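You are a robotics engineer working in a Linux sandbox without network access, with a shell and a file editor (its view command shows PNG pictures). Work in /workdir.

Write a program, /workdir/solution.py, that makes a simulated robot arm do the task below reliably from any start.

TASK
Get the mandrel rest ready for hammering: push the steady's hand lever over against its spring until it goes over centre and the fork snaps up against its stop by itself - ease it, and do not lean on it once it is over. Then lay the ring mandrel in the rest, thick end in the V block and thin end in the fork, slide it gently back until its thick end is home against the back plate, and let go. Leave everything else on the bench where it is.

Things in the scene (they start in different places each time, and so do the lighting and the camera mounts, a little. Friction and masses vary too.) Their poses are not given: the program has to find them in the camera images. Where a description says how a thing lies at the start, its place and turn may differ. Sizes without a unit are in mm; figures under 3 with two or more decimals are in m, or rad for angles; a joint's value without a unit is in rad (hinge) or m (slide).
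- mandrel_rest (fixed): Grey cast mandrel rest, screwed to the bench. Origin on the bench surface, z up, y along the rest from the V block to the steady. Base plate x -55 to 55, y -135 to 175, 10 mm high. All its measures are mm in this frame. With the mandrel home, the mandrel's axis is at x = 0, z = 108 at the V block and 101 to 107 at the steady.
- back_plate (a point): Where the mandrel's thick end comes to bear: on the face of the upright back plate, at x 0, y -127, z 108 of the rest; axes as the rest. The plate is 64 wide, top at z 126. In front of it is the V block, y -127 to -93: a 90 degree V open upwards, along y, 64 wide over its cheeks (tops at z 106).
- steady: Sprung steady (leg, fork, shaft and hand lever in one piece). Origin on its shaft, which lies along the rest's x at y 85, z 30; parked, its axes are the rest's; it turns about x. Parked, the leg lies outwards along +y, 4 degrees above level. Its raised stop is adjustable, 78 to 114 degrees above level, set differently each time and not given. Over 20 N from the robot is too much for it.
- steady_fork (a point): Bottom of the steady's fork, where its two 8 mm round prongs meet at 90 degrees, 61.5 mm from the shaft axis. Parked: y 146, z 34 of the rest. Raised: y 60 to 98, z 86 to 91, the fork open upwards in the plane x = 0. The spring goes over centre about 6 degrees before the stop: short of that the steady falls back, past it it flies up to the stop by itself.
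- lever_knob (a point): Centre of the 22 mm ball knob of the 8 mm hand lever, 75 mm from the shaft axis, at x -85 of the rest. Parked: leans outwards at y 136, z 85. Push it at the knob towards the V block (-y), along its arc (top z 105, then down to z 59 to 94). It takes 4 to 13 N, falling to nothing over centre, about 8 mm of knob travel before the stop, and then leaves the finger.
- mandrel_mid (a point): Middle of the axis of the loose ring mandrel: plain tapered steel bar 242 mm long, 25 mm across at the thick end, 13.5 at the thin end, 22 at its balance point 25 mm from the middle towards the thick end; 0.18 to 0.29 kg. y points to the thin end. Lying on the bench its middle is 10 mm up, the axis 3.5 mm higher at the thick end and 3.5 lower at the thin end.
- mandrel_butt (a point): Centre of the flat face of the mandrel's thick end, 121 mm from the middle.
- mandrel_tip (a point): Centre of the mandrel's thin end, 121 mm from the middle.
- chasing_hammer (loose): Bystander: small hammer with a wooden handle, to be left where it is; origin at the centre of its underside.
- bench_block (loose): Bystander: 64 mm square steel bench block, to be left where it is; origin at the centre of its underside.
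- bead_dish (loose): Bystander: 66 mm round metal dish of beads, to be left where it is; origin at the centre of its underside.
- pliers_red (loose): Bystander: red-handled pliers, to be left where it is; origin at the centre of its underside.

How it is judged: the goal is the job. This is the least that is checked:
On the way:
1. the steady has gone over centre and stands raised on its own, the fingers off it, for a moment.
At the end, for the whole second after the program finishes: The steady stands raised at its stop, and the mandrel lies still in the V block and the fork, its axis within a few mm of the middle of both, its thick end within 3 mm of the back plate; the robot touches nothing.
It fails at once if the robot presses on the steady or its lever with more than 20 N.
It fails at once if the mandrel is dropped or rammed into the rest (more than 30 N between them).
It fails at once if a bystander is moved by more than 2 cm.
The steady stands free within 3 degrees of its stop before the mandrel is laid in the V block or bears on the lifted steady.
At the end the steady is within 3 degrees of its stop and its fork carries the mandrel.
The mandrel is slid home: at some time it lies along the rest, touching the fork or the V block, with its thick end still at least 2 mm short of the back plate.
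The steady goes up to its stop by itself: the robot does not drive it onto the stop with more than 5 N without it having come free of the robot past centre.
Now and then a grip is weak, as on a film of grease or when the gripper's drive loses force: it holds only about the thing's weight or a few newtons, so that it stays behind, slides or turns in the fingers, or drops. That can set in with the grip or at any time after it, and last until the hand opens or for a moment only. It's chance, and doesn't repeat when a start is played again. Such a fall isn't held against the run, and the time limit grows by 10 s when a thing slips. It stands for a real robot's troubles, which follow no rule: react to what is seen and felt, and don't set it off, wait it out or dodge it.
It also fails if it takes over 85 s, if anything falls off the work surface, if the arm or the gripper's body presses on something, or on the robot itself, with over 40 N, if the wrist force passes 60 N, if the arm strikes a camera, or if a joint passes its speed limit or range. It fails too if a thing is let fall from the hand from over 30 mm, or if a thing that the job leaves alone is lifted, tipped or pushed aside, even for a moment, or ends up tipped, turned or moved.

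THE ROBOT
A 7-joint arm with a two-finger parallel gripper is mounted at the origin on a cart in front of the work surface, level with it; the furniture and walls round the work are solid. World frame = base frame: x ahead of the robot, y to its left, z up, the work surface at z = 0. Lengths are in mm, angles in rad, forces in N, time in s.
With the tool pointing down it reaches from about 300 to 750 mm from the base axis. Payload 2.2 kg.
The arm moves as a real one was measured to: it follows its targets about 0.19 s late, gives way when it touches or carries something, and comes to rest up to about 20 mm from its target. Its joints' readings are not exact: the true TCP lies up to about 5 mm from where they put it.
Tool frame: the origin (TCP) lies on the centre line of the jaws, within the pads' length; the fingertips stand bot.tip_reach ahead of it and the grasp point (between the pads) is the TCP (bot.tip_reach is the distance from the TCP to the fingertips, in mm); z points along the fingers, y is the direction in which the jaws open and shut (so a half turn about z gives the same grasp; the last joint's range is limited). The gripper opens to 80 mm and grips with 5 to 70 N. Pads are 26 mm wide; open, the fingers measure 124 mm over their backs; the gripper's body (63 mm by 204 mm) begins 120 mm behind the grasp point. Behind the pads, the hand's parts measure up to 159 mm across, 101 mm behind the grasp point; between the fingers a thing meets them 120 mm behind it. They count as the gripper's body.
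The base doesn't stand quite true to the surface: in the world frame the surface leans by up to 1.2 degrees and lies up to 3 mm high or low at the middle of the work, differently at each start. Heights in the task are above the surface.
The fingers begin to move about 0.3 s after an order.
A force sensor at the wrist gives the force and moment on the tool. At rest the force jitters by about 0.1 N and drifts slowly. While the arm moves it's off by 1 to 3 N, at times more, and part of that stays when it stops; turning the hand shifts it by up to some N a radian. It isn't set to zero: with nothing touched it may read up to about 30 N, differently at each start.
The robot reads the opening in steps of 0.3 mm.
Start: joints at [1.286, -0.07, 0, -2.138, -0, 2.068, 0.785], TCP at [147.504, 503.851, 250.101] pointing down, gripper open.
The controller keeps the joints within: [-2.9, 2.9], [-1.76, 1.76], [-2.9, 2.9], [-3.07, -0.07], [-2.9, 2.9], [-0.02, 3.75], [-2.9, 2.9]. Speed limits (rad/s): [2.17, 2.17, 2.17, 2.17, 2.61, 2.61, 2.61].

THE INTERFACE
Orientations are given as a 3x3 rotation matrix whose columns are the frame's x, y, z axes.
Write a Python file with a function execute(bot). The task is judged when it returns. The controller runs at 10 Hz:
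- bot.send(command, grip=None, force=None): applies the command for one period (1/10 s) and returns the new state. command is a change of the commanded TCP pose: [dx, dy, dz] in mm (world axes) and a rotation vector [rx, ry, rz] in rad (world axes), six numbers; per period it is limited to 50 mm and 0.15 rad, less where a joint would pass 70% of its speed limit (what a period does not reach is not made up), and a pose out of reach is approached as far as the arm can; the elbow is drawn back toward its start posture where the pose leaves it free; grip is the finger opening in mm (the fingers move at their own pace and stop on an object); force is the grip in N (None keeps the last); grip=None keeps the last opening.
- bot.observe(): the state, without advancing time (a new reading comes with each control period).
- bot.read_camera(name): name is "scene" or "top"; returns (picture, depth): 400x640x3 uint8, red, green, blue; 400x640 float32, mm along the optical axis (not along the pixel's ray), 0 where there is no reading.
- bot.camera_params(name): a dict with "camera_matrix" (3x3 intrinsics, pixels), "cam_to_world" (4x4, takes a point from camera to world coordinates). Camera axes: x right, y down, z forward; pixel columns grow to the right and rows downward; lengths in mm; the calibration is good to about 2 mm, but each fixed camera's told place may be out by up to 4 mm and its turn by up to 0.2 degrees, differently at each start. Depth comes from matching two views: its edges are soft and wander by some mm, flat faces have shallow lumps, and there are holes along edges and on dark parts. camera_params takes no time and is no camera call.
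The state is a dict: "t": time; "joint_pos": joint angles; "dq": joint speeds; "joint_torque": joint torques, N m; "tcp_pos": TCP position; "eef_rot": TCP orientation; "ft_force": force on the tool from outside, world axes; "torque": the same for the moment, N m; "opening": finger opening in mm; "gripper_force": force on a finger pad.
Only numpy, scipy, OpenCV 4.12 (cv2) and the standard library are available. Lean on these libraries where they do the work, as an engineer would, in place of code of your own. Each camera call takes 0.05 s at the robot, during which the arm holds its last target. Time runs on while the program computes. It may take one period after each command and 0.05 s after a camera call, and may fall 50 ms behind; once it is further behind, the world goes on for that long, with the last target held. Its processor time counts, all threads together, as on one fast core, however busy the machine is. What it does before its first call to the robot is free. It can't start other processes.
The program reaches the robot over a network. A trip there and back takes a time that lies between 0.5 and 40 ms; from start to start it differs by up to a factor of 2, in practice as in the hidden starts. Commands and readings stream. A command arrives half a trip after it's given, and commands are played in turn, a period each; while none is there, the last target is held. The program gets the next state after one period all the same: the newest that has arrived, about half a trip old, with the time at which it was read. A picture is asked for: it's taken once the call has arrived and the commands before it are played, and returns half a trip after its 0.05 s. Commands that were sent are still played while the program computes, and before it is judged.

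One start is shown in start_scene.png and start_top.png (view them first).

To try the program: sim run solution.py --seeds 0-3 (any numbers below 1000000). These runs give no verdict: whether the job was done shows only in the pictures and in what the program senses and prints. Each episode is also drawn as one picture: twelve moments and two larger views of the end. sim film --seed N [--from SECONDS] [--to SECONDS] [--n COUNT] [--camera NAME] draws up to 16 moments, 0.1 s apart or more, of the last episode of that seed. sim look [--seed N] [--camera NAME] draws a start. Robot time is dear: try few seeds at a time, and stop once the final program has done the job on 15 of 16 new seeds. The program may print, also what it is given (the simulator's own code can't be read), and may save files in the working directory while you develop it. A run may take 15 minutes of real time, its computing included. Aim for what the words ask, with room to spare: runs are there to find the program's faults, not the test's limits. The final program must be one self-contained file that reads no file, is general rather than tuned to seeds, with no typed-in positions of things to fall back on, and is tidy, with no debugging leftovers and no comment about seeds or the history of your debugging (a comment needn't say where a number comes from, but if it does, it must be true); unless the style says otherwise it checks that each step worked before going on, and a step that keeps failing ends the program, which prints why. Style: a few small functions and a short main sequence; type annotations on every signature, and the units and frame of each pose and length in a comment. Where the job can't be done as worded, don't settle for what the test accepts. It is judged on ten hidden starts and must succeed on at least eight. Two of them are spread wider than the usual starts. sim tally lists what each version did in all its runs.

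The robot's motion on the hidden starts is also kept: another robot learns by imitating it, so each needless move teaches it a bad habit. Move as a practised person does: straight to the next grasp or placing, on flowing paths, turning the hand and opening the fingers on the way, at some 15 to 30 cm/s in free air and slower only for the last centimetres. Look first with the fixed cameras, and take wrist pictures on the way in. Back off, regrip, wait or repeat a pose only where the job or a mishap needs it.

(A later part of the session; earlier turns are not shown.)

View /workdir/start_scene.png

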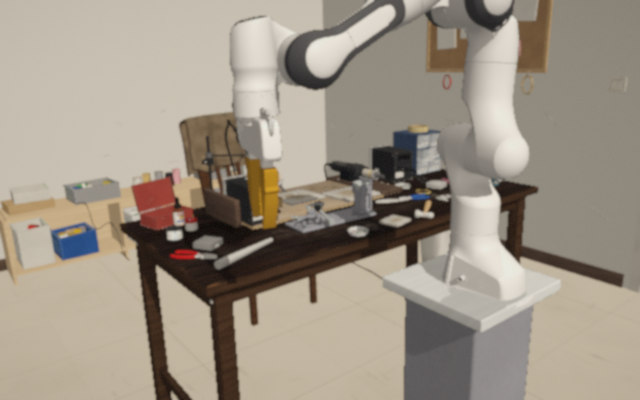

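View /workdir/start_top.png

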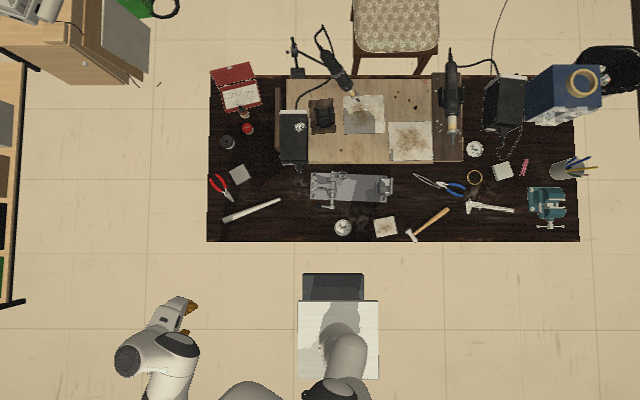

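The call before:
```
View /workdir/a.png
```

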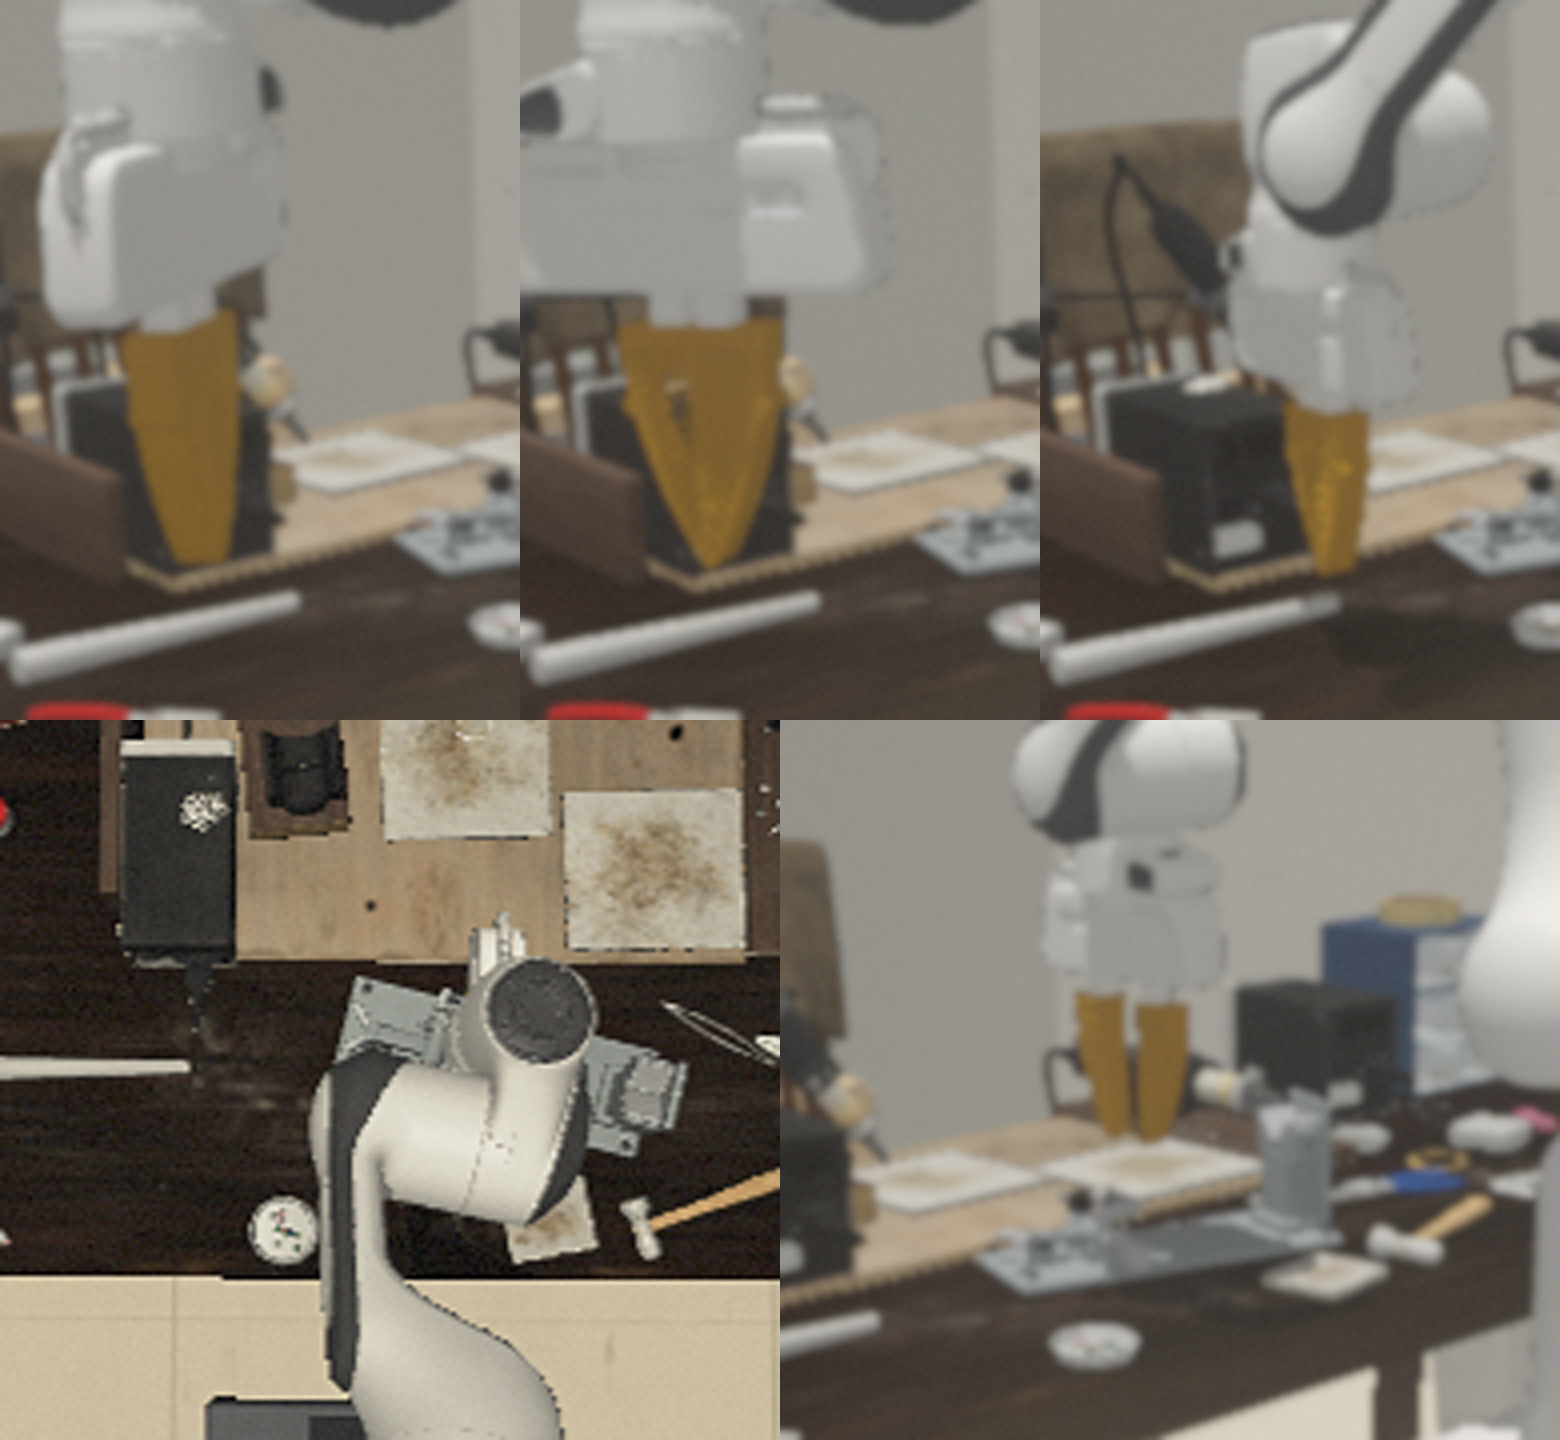

